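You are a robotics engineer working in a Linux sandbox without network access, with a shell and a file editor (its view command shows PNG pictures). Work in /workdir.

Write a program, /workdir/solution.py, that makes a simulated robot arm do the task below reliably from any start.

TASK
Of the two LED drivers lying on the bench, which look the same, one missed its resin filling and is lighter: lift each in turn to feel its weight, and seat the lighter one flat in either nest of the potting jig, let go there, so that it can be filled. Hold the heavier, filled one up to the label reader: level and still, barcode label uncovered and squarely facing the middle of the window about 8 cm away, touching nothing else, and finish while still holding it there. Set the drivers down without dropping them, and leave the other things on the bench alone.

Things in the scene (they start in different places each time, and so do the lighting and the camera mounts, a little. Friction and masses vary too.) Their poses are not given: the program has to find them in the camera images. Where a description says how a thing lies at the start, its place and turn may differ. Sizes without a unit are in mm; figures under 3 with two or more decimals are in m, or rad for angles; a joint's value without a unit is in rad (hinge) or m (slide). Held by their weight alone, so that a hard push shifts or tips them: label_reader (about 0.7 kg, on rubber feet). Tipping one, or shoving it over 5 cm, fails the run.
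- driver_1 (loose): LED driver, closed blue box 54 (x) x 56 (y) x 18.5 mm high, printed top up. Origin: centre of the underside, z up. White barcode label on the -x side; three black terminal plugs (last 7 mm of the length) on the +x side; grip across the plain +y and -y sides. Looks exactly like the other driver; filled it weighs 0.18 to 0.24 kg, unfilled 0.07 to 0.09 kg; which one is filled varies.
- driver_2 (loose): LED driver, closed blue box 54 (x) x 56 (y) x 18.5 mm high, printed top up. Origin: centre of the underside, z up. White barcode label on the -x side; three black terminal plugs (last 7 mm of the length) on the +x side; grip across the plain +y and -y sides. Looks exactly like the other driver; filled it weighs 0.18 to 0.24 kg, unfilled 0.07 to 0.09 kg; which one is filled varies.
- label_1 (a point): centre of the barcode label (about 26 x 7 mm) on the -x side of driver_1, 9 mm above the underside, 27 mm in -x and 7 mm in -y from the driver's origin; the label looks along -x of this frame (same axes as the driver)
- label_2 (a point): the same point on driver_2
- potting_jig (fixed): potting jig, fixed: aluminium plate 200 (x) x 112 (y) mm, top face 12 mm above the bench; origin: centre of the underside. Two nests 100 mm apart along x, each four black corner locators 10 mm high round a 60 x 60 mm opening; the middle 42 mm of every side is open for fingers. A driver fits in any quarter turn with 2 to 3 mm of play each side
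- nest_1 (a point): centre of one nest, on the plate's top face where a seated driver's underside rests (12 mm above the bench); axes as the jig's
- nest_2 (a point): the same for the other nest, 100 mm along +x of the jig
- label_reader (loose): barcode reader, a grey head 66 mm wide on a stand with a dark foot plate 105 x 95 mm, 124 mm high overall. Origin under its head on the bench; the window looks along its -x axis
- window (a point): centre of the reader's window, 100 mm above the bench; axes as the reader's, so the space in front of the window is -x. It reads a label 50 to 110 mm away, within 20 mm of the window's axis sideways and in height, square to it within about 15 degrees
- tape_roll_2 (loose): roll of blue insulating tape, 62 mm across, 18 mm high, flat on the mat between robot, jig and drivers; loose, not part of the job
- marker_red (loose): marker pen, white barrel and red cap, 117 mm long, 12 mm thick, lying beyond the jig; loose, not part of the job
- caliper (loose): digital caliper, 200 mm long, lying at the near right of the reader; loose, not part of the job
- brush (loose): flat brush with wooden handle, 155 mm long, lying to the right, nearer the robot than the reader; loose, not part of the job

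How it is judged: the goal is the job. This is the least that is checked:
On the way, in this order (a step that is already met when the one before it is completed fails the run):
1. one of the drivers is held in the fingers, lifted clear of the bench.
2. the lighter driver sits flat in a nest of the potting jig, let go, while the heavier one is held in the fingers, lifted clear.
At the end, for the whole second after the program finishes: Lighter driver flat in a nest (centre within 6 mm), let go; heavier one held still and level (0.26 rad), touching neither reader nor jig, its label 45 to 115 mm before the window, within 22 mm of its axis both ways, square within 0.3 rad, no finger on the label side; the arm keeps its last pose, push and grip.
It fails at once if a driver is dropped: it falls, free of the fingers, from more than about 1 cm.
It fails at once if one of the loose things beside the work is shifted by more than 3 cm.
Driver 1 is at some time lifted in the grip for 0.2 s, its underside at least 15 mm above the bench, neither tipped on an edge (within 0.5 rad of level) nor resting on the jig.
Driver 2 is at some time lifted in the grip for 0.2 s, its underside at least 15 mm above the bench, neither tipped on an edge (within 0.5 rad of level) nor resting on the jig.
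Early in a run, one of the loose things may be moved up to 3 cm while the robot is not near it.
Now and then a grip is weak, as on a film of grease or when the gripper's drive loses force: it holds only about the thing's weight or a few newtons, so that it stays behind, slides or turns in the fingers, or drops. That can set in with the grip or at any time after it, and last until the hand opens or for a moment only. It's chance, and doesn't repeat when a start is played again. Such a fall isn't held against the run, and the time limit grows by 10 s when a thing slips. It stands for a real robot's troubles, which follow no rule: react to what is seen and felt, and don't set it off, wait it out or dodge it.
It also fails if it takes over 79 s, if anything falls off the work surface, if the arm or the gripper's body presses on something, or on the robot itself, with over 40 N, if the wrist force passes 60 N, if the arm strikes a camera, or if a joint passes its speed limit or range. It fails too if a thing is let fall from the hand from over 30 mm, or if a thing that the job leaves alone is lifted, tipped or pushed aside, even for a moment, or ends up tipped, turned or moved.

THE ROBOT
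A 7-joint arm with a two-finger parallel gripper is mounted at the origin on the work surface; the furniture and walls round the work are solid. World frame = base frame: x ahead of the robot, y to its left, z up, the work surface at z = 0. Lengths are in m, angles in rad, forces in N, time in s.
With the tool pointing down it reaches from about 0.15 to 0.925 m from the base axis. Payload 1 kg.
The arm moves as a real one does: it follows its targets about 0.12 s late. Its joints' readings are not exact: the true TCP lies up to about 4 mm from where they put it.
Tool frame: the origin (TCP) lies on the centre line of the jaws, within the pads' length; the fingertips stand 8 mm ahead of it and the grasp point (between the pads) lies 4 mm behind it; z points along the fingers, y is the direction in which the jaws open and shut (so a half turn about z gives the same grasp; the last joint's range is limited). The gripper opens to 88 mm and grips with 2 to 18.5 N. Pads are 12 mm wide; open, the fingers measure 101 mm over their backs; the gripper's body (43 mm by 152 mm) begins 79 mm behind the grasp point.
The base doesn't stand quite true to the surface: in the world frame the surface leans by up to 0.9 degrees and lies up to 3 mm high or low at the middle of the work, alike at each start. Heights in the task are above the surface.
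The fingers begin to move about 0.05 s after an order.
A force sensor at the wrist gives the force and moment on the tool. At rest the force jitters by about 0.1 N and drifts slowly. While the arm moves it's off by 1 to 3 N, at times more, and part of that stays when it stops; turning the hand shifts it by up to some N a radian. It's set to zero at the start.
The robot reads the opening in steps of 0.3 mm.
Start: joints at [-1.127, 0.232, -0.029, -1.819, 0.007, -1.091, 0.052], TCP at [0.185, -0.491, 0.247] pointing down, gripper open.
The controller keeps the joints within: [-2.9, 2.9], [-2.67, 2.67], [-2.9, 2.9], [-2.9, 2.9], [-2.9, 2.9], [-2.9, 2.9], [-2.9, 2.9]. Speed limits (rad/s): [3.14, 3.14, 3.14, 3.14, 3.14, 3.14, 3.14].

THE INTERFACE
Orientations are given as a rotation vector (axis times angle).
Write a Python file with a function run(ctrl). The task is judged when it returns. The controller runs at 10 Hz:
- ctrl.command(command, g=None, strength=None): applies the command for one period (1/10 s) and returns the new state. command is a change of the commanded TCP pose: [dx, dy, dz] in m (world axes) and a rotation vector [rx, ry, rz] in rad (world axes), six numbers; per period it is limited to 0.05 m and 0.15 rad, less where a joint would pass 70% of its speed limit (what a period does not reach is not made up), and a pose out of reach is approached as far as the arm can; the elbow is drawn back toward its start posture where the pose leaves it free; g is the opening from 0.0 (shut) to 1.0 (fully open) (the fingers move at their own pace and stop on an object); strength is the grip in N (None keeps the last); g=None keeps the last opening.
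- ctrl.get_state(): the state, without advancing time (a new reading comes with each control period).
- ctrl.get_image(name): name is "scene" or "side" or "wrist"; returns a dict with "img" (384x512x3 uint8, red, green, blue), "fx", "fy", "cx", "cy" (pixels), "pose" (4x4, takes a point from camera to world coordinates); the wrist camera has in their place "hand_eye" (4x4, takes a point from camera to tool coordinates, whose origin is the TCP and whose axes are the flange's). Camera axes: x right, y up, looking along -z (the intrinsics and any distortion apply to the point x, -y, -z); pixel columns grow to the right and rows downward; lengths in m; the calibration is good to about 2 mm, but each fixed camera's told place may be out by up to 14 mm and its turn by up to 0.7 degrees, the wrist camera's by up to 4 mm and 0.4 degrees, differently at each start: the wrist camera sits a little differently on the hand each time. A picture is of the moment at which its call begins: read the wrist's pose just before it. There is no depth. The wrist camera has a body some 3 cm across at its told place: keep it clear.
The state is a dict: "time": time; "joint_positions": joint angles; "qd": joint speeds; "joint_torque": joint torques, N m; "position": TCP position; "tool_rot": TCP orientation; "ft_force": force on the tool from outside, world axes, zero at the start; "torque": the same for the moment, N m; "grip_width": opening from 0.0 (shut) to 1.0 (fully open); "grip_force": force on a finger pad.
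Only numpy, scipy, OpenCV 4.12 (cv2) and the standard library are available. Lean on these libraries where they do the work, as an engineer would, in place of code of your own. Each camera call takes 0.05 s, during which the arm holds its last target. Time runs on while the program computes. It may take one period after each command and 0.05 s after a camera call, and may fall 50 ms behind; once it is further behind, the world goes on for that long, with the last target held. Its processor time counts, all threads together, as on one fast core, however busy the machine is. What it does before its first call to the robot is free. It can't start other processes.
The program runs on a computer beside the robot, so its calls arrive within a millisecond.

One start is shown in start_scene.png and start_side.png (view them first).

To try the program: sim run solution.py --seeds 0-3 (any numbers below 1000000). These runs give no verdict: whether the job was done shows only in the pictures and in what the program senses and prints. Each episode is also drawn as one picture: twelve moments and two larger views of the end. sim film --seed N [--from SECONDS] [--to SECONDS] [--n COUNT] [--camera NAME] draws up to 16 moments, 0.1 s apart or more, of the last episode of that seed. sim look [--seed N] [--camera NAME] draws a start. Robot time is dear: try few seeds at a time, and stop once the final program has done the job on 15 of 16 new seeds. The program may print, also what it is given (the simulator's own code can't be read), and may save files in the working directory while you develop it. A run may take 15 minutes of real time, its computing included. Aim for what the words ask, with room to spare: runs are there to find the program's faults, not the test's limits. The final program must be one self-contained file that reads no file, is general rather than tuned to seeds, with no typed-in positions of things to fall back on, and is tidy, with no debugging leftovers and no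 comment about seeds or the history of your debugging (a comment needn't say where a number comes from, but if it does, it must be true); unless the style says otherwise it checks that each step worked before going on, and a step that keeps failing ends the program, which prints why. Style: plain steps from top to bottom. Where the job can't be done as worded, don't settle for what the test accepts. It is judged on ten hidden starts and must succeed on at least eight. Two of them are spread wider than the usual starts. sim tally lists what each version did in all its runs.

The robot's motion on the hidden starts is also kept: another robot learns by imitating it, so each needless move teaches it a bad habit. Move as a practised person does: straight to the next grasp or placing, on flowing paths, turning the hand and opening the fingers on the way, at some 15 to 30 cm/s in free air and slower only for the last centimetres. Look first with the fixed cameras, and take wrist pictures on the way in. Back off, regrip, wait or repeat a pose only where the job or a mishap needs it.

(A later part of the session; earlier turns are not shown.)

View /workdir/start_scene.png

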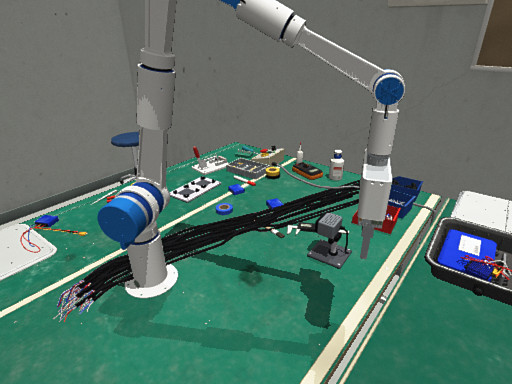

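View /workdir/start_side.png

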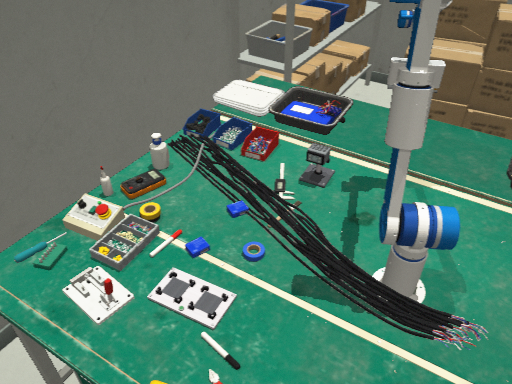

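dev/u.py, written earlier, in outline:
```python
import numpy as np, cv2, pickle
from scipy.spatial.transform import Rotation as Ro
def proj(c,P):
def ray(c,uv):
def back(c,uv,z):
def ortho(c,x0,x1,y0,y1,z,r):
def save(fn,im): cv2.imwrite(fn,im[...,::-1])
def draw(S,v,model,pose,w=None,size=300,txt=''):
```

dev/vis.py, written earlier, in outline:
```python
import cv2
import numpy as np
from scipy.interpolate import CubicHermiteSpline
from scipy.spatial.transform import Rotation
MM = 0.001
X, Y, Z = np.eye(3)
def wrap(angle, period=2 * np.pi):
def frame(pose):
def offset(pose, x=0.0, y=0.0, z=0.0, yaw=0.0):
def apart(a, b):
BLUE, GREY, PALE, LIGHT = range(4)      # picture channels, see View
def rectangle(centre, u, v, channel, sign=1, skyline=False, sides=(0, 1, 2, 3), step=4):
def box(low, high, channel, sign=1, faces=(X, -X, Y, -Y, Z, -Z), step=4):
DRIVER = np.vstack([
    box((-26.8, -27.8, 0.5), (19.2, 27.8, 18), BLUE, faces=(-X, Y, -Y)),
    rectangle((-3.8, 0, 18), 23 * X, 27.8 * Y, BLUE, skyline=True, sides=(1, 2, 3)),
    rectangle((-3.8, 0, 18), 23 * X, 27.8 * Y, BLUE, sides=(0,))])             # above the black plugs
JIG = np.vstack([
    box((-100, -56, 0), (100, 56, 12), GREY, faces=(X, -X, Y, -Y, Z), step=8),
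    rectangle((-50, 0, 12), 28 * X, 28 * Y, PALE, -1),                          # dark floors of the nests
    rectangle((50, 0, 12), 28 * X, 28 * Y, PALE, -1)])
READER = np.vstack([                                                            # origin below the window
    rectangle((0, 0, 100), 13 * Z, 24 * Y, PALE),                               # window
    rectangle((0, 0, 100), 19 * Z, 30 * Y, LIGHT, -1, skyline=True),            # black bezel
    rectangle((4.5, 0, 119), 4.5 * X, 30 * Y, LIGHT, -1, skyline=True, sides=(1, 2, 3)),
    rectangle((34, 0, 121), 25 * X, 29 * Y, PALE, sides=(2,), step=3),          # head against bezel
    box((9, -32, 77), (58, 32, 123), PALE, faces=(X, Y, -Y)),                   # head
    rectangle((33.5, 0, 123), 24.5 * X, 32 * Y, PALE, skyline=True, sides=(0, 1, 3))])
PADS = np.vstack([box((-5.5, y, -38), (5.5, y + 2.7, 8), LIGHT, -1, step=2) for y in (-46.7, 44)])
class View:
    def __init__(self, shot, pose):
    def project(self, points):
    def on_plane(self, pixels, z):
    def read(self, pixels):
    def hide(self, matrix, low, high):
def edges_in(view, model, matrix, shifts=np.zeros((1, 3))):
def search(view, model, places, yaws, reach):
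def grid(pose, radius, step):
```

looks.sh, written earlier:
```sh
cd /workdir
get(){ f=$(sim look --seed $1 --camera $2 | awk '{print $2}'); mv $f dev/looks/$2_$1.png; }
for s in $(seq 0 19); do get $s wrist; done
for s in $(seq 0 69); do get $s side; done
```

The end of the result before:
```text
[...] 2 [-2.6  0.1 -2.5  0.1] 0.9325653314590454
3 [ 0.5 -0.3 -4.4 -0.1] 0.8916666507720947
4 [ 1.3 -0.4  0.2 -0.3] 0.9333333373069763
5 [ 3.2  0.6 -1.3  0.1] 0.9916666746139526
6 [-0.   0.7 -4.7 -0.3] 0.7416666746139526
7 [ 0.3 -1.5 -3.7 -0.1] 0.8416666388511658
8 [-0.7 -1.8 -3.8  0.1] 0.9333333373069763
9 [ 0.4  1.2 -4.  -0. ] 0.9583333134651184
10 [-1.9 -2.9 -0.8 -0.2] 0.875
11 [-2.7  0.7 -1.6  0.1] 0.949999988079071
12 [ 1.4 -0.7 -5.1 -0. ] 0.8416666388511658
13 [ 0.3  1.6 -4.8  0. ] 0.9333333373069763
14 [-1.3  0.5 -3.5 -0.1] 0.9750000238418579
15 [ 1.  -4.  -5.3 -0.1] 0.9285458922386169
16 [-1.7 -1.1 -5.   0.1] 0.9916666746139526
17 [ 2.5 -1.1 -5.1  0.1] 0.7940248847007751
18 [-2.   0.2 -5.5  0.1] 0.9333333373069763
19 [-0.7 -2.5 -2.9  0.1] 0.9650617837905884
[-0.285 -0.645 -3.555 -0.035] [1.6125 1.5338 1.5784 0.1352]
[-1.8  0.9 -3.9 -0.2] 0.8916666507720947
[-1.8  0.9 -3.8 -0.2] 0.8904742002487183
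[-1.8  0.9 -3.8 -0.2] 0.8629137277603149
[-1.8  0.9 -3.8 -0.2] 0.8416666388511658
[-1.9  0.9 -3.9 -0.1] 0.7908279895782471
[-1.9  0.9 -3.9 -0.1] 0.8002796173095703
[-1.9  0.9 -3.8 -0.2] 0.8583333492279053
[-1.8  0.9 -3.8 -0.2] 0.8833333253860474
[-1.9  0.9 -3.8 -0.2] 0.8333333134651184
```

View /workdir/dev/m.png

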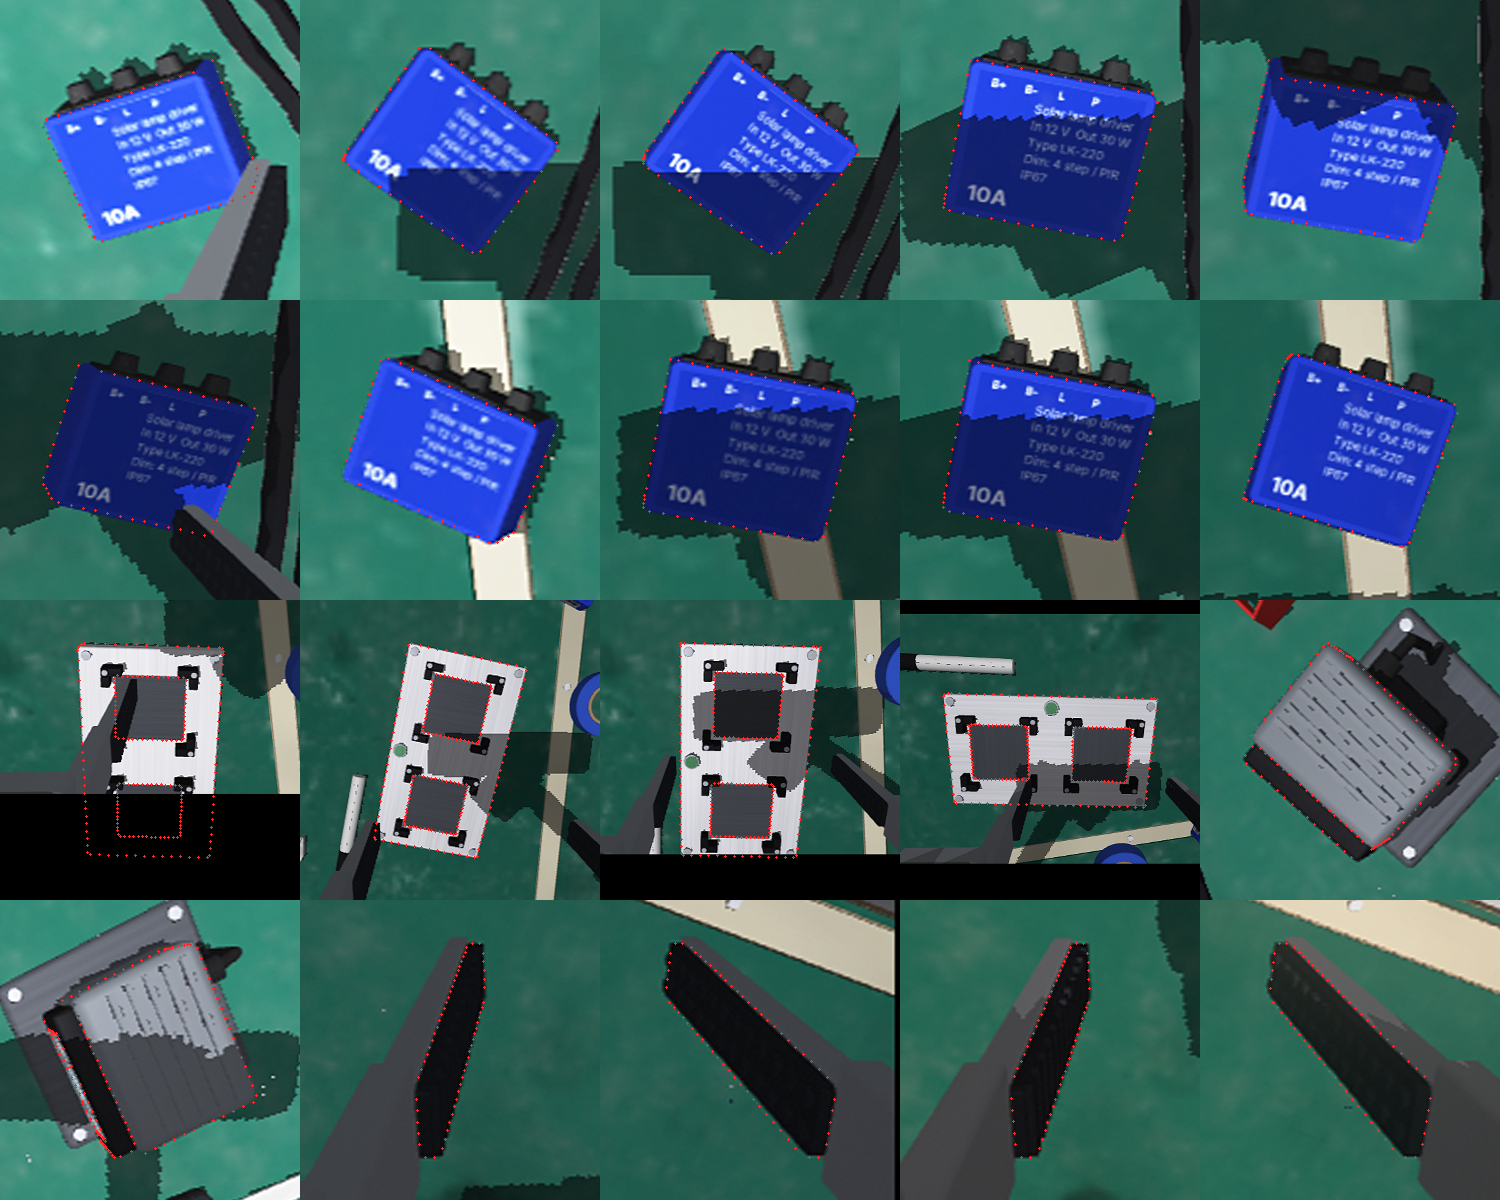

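```bash
cd /workdir/dev; while pgrep -f looks.sh >/dev/null && [ ! -f looks/side_69.png ]; do sleep 5; done; cat > poses.py <<'E'
from u import *
import glob
d=pickle.load(open('cap_79717.pkl','rb'))['side'];sift=cv2.SIFT_create(contrastThreshold=.02)
k0,d0=sift.detectAndCompute(cv2.cvtColor(d['img'],cv2.COLOR_RGB2GRAY),None);K=np.array([[d['fx'],0,d['cx']],[0,d['fy'],d['cy']],[0,0,1]]);out={}
for fn in glob.glob('looks/side_*.png'):
    im=cv2.imread(fn)[...,::-1].copy();k,dd=sift.detectAndCompute(cv2.cvtColor(im,cv2.COLOR_RGB2GRAY),None)
    m=[a for a,b in cv2.BFMatcher().knnMatch(d0,dd,2) if a.distance<.75*b.distance and k0[a.queryIdx].pt[1]>100]
    P=back(d,[k0[a.queryIdx].pt for a in m],.02);ok,r,t,inl=cv2.solvePnPRansac(P,np.array([k[a.trainIdx].pt for a in m]),K,None,reprojectionError=1.5,flags=cv2.SOLVEPNP_SQPNP,iterationsCount=1000)
    R=cv2.Rodrigues(r)[0];T=np.eye(4);T[:3,:3]=R.T@np.diag([1,-1,-1]);T[:3,3]=-R.T@t[:,0]
    out[int(fn[11:-4])]=dict(d,img=im,pose=T)
print(len(out),out[1]['pose'],np.ptp([o['pose'][:3,3] for o in out.values()],axis=0));pickle.dump(out,open('sides.pkl','wb'))
E
python3 poses.py; cat >> vis.py <<'E'


# ---------------------------------------------------------------- finding things

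def find_anywhere(view, model, mask, anchor, yaws, spacing, count):
    """Best matches (pose, quality) within the arm's reach whose `anchor` point (mm) lies in the mask."""
    rows, columns = np.nonzero(mask[::2, ::2])
    places = view.on_plane(2 * np.c_[columns, rows], anchor[2] * MM) * [1, 1, 0]
    places = places[(places[:, 0] > 0.15) & (apart(places, (0, 0)) < 0.85)]
    if not len(places):
        return []
    sparse = model[::2].copy()
    sparse[:, :2] -= np.float32(anchor[:2]) * MM
    poses, matches = search(view, sparse, places, yaws, 1.8), []
    while len(poses) and len(matches) < count:
        guess = offset(poses[0], -anchor[0] * MM, -anchor[1] * MM)
        matches.append(fit([view], model, guess, (0.01, 0.01, 0.0005, 0.3), (2, 1, 1)))
        poses = poses[apart(poses, poses[0]) > spacing]
    return matches


def eroded(mask, size):
    return cv2.erode(mask.astype(np.uint8), np.ones((size, size), np.uint8))


def patch(view, pose, xs, ys, z):
    """Channel values on a level rectangle of a thing (mm, in the thing's frame), where it is in sight."""
    points = np.stack(np.meshgrid(np.arange(*xs), np.arange(*ys), [z]), -1).reshape(1, -1, 3) * MM
    values, seen = view.read(view.project(points @ frame(pose)[:3, :3].T + pose[:3]))
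    return values[seen] if seen.any() else np.zeros((1, 4))


def find_drivers(view):
    """Poses of the solid blue boxes of a driver's size; the yaws may be out by quarter turns."""
    blue = eroded(view.channels[..., BLUE] > 0.7, 3)
    matches = find_anywhere(view, DRIVER, blue, (-4, 0, 18), np.radians(np.arange(-90, 90, 15)), 0.05, 5)
    return [(pose, quality,np.mean(patch(view, pose, (-22, 15), (-22, 23), 18)[:, BLUE] > 0.7)) for pose, quality in matches]


def find_jig(view):
    dark = eroded((view.channels[..., GREY] > 1.4) & (view.image.max(2) < 150), 7)
    bright_round = cv2.blur((view.image.min(2) > 150).astype(np.float32), (45, 45)) > 0.1
    return find_anywhere(view, JIG, dark * bright_round, (50, 0, 12), np.radians(np.arange(-90, 90, 4)), 0.15, 2)


def find_reader(view):
    grey = eroded((view.channels[..., GREY] > 1.5) & (view.image.max(2) > 65), 5)
    return find_anywhere(view, READER, grey, (34, 0, 123), np.radians(np.arange(-140, 20, 12)), 0.05, 3)
E
cat > t2.py <<'E'
from u import *
import vis as S,time
D=pickle.load(open('sides.pkl','rb'));ims=[];rs=[]
def f(m): return ' '.join('(%d %d %d %s)'%(p[0]*1e3,p[1]*1e3,np.degrees(p[3]),' '.join('%.2f'%x for x in q)) for p,*q in m)
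for s in sorted(D):
    v=S.View(D[s],D[s]['pose']);t=time.time();d=S.find_drivers(v);t1=time.time();j=S.find_jig(v);t2=time.time();r=S.find_reader(v);t3=time.time()
    print(s,f(d[:2]),['%.2f/%.2f'%x[1:] for x in d[2:4]],'J',f(j[:1]),'R',f(r[:1]),'%.2f'%r[1][1])
    ims+=[draw(S,v,S.READER,r[0][0],45,180,str(s))]
print(t1-t,t2-t1,t3-t2);sheet('m.png',ims,10)
E
python3 t2.py
```

View /workdir/dev/m.png

```text
70 [[-0.8611  0.3401 -0.3779 -0.0635]
 [-0.5083 -0.5615  0.653   0.8372]
 [ 0.0099  0.7544  0.6564  0.9432]
 [ 0.      0.      0.      1.    ]] [0.0391 0.0416 0.0404]
0 (534 19 -36 1.00 1.00) (520 206 -26 1.00 1.00) ['0.78/1.00', '0.62/1.00'] J (350 312 -10 0.86) R (546 -443 -88 0.56) 0.86
1 (628 29 44 1.00 1.00) (571 125 -35 1.00 1.00) ['0.80/1.00', '0.61/1.00'] J (389 260 12 0.76) R (548 -57 -90 0.94) 0.53
2 (652 22 21 1.00 1.00) (566 159 -9 0.94 1.00) ['0.77/1.00', '0.63/1.00'] J (396 301 -8 0.85) R (527 -97 -99 0.83) 0.60
3 (626 130 15 0.96 1.00) (431 26 -25 0.96 1.00) ['0.76/1.00', '0.64/1.00'] J (433 269 2 0.80) R (416 -84 -101 0.85) 0.52
4 (452 74 28 1.00 1.00) (578 55 21 1.00 1.00) ['0.80/1.00', '0.67/0.99'] J (495 282 5 0.83) R (535 -46 -89 0.89) 0.53
5 (579 136 26 1.00 1.00) (663 -53 -98 1.00 1.00) ['0.76/1.00', '0.57/0.99'] J (460 317 -7 0.82) R (549 -444 -86 0.52) 0.71
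6 (668 24 -86 1.00 1.00) (472 179 -30 1.00 1.00) ['0.76/1.00', '0.61/1.00'] J (372 304 7 0.87) R (507 -71 -103 0.76) 0.69
7 (441 192 49 1.00 1.00) (580 168 64 1.00 1.00) ['0.79/1.00', '0.68/0.99'] J (445 325 -5 0.83) R (822 28 -138 0.81) 0.82
8 (488 4 -46 0.92 1.00) (559 159 -54 0.84 1.00) ['0.76/1.00', '0.66/0.99'] J (386 317 7 0.84) R (512 -167 -92 0.92) 0.52
9 (530 80 8 0.86 1.00) (564 -51 -13 0.64 0.93) ['0.78/1.00', '0.66/1.00'] J (508 210 2 0.80) R (570 -137 -96 0.80) 0.49
10 (468 84 17 1.00 1.00) (582 -35 51 1.00 1.00) ['0.76/1.00', '0.57/0.98'] J (472 220 -7 0.78) R (471 -161 -76 0.94) 0.50
11 (662 45 81 1.00 1.00) (505 6 -83 0.93 1.00) ['0.84/1.00', '0.50/1.00'] J (457 179 -8 0.87) R (472 -119 -101 0.89) 0.61
12 (588 121 -1 0.89 1.00) (583 -49 -67 0.91 1.00) ['0.77/1.00', '0.65/1.00'] J (444 301 -3 0.88) R (417 -116 -80 0.85) 0.50
13 (494 195 63 1.00 1.00) (539 80 -44 0.94 1.00) ['0.73/1.00', '0.61/0.98'] J (456 323 -4 0.86) R (522 -141 -105 0.94) 0.50
14 (543 63 20 1.00 1.00) (419 14 71 0.99 0.91) ['0.78/1.00', '0.64/1.00'] J (427 272 0 0.87) R (449 -108 -86 0.96) 0.50
15 (571 59 48 1.00 1.00) (403 179 -67 0.87 1.00) ['0.81/1.00', '0.60/0.98'] J (448 321 -10 0.85) R (468 -108 -93 0.87) 0.52
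16 (637 136 16 0.96 1.00) (519 158 -62 0.94 1.00) ['0.78/1.00', '0.66/0.99'] J (372 292 -2 0.89) R (494 -118 -74 0.89) 0.57
17 (585 136 44 1.00 1.00) (462 108 76 1.00 1.00) ['0.76/1.00', '0.68/1.00'] J (442 293 -2 0.89) R (432 -160 -87 0.90) 0.50
18 (429 7 20 0.98 0.96) (590 -21 61 0.98 1.00) ['0.78/1.00', '0.65/1.00'] J (434 316 -8 0.84) R (441 -107 -85 0.95) 0.69
19 (558 139 63 1.00 1.00) (636 -36 49 1.00 1.00) ['0.78/1.00', '0.61/1.00'] J (435 326 -9 0.86) R (381 -266 -83 0.87) 0.53
20 (428 126 -96 1.00 1.00) (572 180 -64 0.95 1.00) ['0.82/1.00', '0.63/1.00'] J (350 302 1 0.82) R (460 -150 -73 0.96) 0.47
21 (612 12 48 1.00 1.00) (473 -23 44 0.88 0.83) ['0.80/1.00', '0.60/0.99'] J (437 240 -5 0.82) R (501 -156 -93 0.87) 0.54
22 (502 135 13 1.00 1.00) (650 39 53 0.99 1.00) ['0.77/1.00', '0.62/0.99'] J (382 295 4 0.88) R (544 -442 -86 0.53) 0.82
23 (531 153 40 1.00 1.00) (654 94 40 1.00 1.00) ['0.79/1.00', '0.68/1.00'] J (403 296 -8 0.87) R (571 -121 -97 0.81) 0.63
24 (476 60 -12 0.88 1.00) (516 -642 -20 0.76 1.00) ['0.59/1.00', '0.68/1.00'] J (405 272 -5 0.84) R (499 -179 -99 0.87) 0.55
25 (589 142 -42 1.00 1.00) (541 -15 -22 0.99 1.00) ['0.74/1.00', '0.63/0.99'] J (483 274 -2 0.77) R (460 -94 -81 0.90) 0.68
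26 (591 173 26 1.00 1.00) (449 50 -48 0.97 1.00) ['0.78/1.00', '0.66/1.00'] J (377 291 5 0.85) R (548 -444 -88 0.51) 0.73
27 (508 102 58 1.00 1.00) (604 -23 15 1.00 1.00) ['0.80/1.00', '0.67/1.00'] J (439 259 12 0.82) R (535 -149 -78 0.97) 0.68
28 (521 55 -19 1.00 1.00) (640 62 -38 0.97 1.00) ['0.74/1.00', '0.61/0.99'] J (386 287 5 0.88) R (625 -88 -73 0.90) 0.53
29 (622 127 -16 0.99 1.00) (474 119 -57 0.91 1.00) ['0.77/1.00', '0.61/0.98'] J (457 279 -4 0.82) R (550 -442 -89 0.52) 0.80
30 (517 65 40 1.00 1.00) (575 166 -19 1.00 1.00) ['0.77/1.00', '0.68/1.00'] J (401 282 2 0.87) R (443 -171 -102 0.91) 0.55
31 (492 11 49 1.00 1.00) (646 28 -80 0.97 0.99) ['0.79/1.00', '0.67/0.99'] J (394 250 0 0.82) R (492 -149 -101 0.83) 0.55
32 (579 64 31 1.00 1.00) (461 148 31 1.00 1.00) ['0.78/1.00', '0.59/1.00'] J (372 278 -3 0.85) R (465 -38 -84 0.83) 0.52
33 (552 66 -36 0.88 1.00) (515 -642 -18 0.74 1.00) ['0.71/0.66', '0.63/1.00'] J (429 235 -4 0.84) R (552 -448 -90 0.47) 0.71
34 (600 155 60 1.00 1.00) (579 6 -29 0.91 1.00) ['0.79/1.00', '0.66/1.00'] J (427 232 11 0.86) R (552 -446 -89 0.50) 0.86
35 (600 115 75 0.94 1.00) (573 4 -74 1.00 1.00) ['0.79/1.00', '0.67/1.00'] J (424 187 -5 0.88) R (448 -87 -80 0.86) 0.58
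36 (620 55 -52 1.00 1.00) (521 -27 75 0.85 1.00) ['0.80/1.00', '0.58/0.99'] J (394 303 -5 0.84) R (464 -119 -91 0.90) 0.52
37 (450 84 -36 0.94 1.00) (569 211 -71 0.92 1.00) ['0.79/1.00', '0.58/1.00'] J (397 291 -1 0.86) R (405 -176 -96 0.82) 0.53
38 (482 162 -18 1.00 1.00) (520 1 -16 1.00 1.00) ['0.79/1.00', '0.60/1.00'] J (435 329 -2 0.77) R (547 -443 -90 0.59) 0.73
39 (525 59 57 1.00 1.00) (420 76 -73 1.00 1.00) ['0.79/1.00', '0.58/1.00'] J (498 276 4 0.81) R (551 -446 -91 0.48) 0.73
40 (559 108 -5 1.00 1.00) (463 79 6 0.96 1.00) ['0.78/1.00', '0.65/1.00'] J (406 248 1 0.86) R (376 -160 -94 0.94) 0.54
41 (465 63 -57 1.00 1.00) (557 175 -70 0.99 1.00) ['0.80/1.00', '0.51/0.98'] J (428 275 3 0.84) R (414 -105 -81 0.88) 0.51
42 (459 50 -7 0.98 1.00) (534 138 -40 0.96 1.00) ['0.77/1.00', '0.69/1.00'] J (491 297 4 0.81) R (502 -88 -76 0.89) 0.57
43 (443 66 0 1.00 1.00) (535 75 -78 1.00 1.00) ['0.79/1.00', '0.67/0.99'] J (463 187 8 0.86) R (457 -191 -91 0.96) 0.53
44 (640 27 -45 1.00 1.00) (446 57 -19 0.91 1.00) ['0.79/1.00', '0.68/0.99'] J (455 289 11 0.86) R (457 -52 -94 0.72) 0.50
45 (618 59 -47 1.00 1.00) (551 194 -51 1.00 1.00) ['0.81/1.00', '0.69/0.95'] J (386 281 12 0.89) R (419 -132 -103 0.93) 0.57
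46 (594 135 44 1.00 1.00) (641 -37 25 1.00 1.00) ['0.78/1.00', '0.59/0.99'] J (454 227 3 0.82) R (441 -273 -86 0.80) 0.75
47 (654 90 68 1.00 1.00) (597 -9 -77 0.97 1.00) ['0.77/1.00', '0.60/0.97'] J (450 318 -8 0.91) R (460 -284 -75 0.87) 0.52
48 (457 144 19 1.00 1.00) (659 9 -34 0.98 1.00) ['0.75/1.00', '0.60/0.99'] J (429 268 -4 0.82) R (433 -121 -71 0.93) 0.52
49 (575 41 70 1.00 1.00) (427 43 62 1.00 1.00) ['0.79/1.00', '0.60/1.00'] J (480 211 3 0.81) R (470 -82 -70 0.85) 0.47
50 (422 87 65 1.00 1.00) (601 89 65 1.00 1.00) ['0.78/1.00', '0.69/1.00'] J (449 283 9 0.82) R (464 -136 -90 0.96) 0.60
51 (433 67 -95 1.00 1.00) (572 -27 -83 1.00 1.00) ['0.79/1.00', '0.57/0.99'] J (398 273 0 0.85) R (401 -191 -105 0.89) 0.55
52 (438 98 -76 1.00 1.00) (573 194 -86 1.00 1.00) ['0.79/1.00', '0.58/1.00'] J (401 294 11 0.90) R (593 -64 -92 0.89) 0.56
53 (543 162 56 1.00 1.00) (623 84 29 1.00 1.00) ['0.79/1.00', '0.62/1.00'] J (380 309 10 0.88) R (441 -240 -80 0.87) 0.51
54 (505 135 61 1.00 1.00) (515 -642 -19 0.81 1.00) ['0.66/1.00', '0.84/0.58'] J (388 305 2 0.90) R (826 26 -138 0.74) 0.94
55 (583 75 27 1.00 1.00) (515 -645 -20 0.80 1.00) ['0.84/0.98', '0.65/1.00'] J (455 324 -5 0.85) R (549 -443 -87 0.55) 0.87
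56 (583 125 57 1.00 1.00) (417 178 79 0.99 1.00) ['0.78/1.00', '0.60/1.00'] J (378 290 5 0.87) R (501 -135 -90 0.94) 0.50
57 (575 28 -82 0.93 1.00) (506 169 -79 0.89 1.00) ['0.79/1.00', '0.68/1.00'] J (347 307 -2 0.90) R (433 -250 -78 0.86) 0.51
58 (613 8 10 0.88 1.00) (554 178 -11 0.96 1.00) ['0.77/1.00', '0.58/1.00'] J (430 324 -6 0.84) R (518 -103 -101 0.88) 0.53
59 (587 99 -44 1.00 1.00) (506 187 -20 0.95 1.00) ['0.78/1.00', '0.63/1.00'] J (387 323 -1 0.90) R (394 -168 -71 0.95) 0.54
60 (552 -12 32 1.00 1.00) (584 109 -11 0.97 1.00) ['0.75/1.00', '0.65/1.00'] J (474 212 12 0.88) R (427 -205 -71 0.92) 0.55
61 (458 114 -87 0.99 1.00) (659 94 46 1.00 1.00) ['0.75/1.00', '0.62/1.00'] J (446 293 9 0.88) R (401 -129 -75 0.92) 0.52
62 (474 55 -43 0.97 1.00) (516 -644 -20 0.79 1.00) ['0.62/1.00', '0.65/0.98'] J (438 264 11 0.76) R (580 -54 -88 0.91) 0.75
63 (525 156 -4 0.98 1.00) (572 0 4 1.00 1.00) ['0.77/1.00', '0.64/1.00'] J (442 331 0 0.84) R (372 -196 -93 0.98) 0.52
64 (564 217 -85 1.00 1.00) (424 157 75 0.93 1.00) ['0.78/1.00', '0.63/1.00'] J (359 298 7 0.87) R (504 -265 -80 0.89) 0.52
65 (575 66 31 1.00 1.00) (463 115 -51 0.93 1.00) ['0.81/1.00', '0.64/1.00'] J (506 250 -5 0.78) R (521 -107 -105 0.88) 0.70
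66 (566 183 69 1.00 1.00) (434 150 49 1.00 1.00) ['0.79/1.00', '0.62/1.00'] J (434 296 -10 0.87) R (410 -160 -103 0.88) 0.54
67 (570 281 -95 1.00 1.00) (445 144 -53 0.97 1.00) ['0.78/1.00', '0.67/1.00'] J (381 285 -3 0.87) R (461 -125 -91 0.95) 0.59
68 (600 60 5 1.00 1.00) (553 211 5 1.00 1.00) ['0.78/1.00', '0.60/1.00'] J (438 329 0 0.88) R (550 -444 -90 0.58) 0.72
69 (486 132 7 0.96 1.00) (555 -11 -67 1.00 1.00) ['0.79/1.00', '0.62/0.99'] J (461 308 6 0.81) R (442 -84 -91 0.92) 0.50
0.012395620346069336 0.05854368209838867 0.2031550407409668
```

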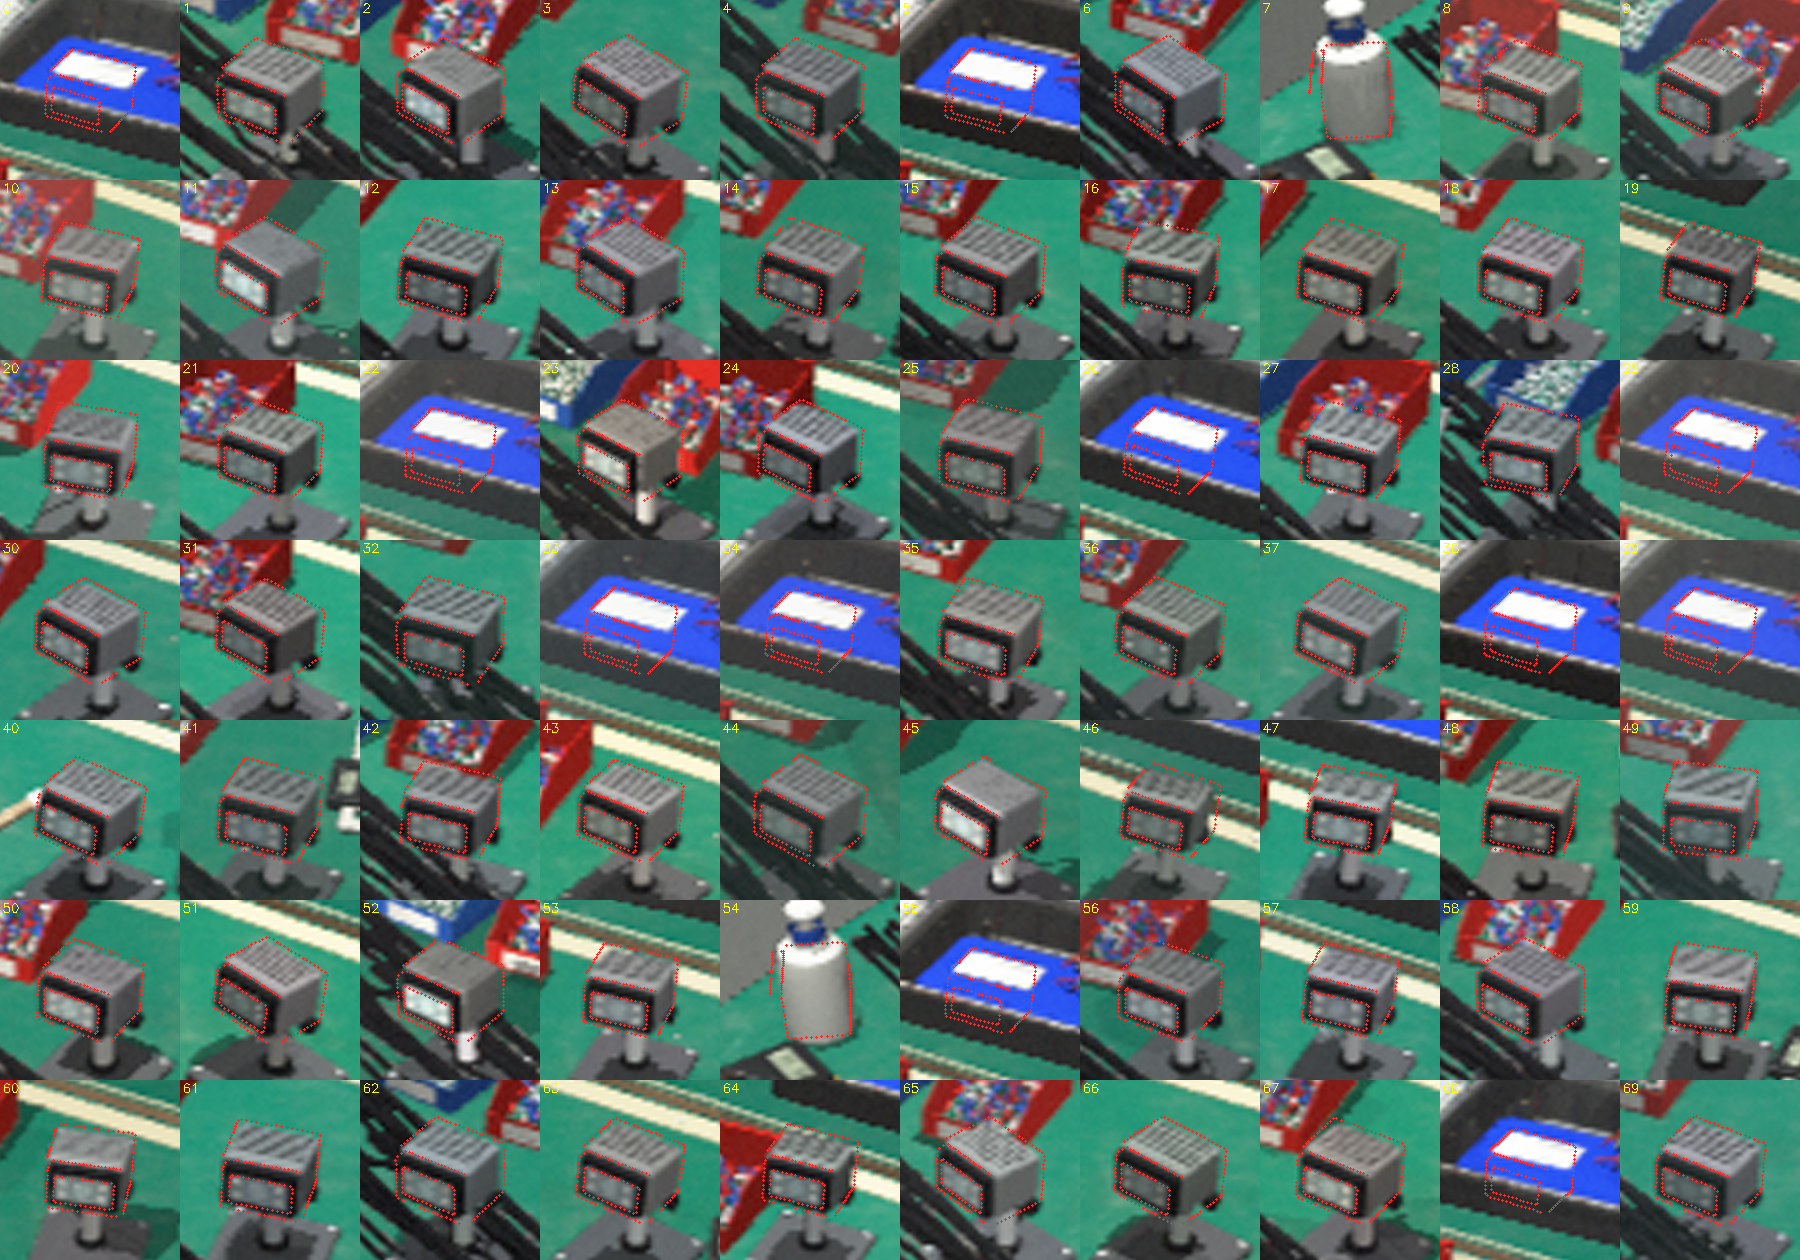

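```bash
cd /workdir/dev; python3 -c "
from u import *
D=pickle.load(open('sides.pkl','rb'));ims=[]
for s in (24,33,54,55,62,9,21,14,5,67,43,20):
    im=cv2.resize(D[s]['img'][155:285,150:300],None,fx=4,fy=4,interpolation=cv2.INTER_CUBIC);cv2.putText(im,str(s),(5,25),0,1,(255,255,0),2);ims.append(im)
sheet('m.png',ims,3)"
```

View /workdir/dev/m.png

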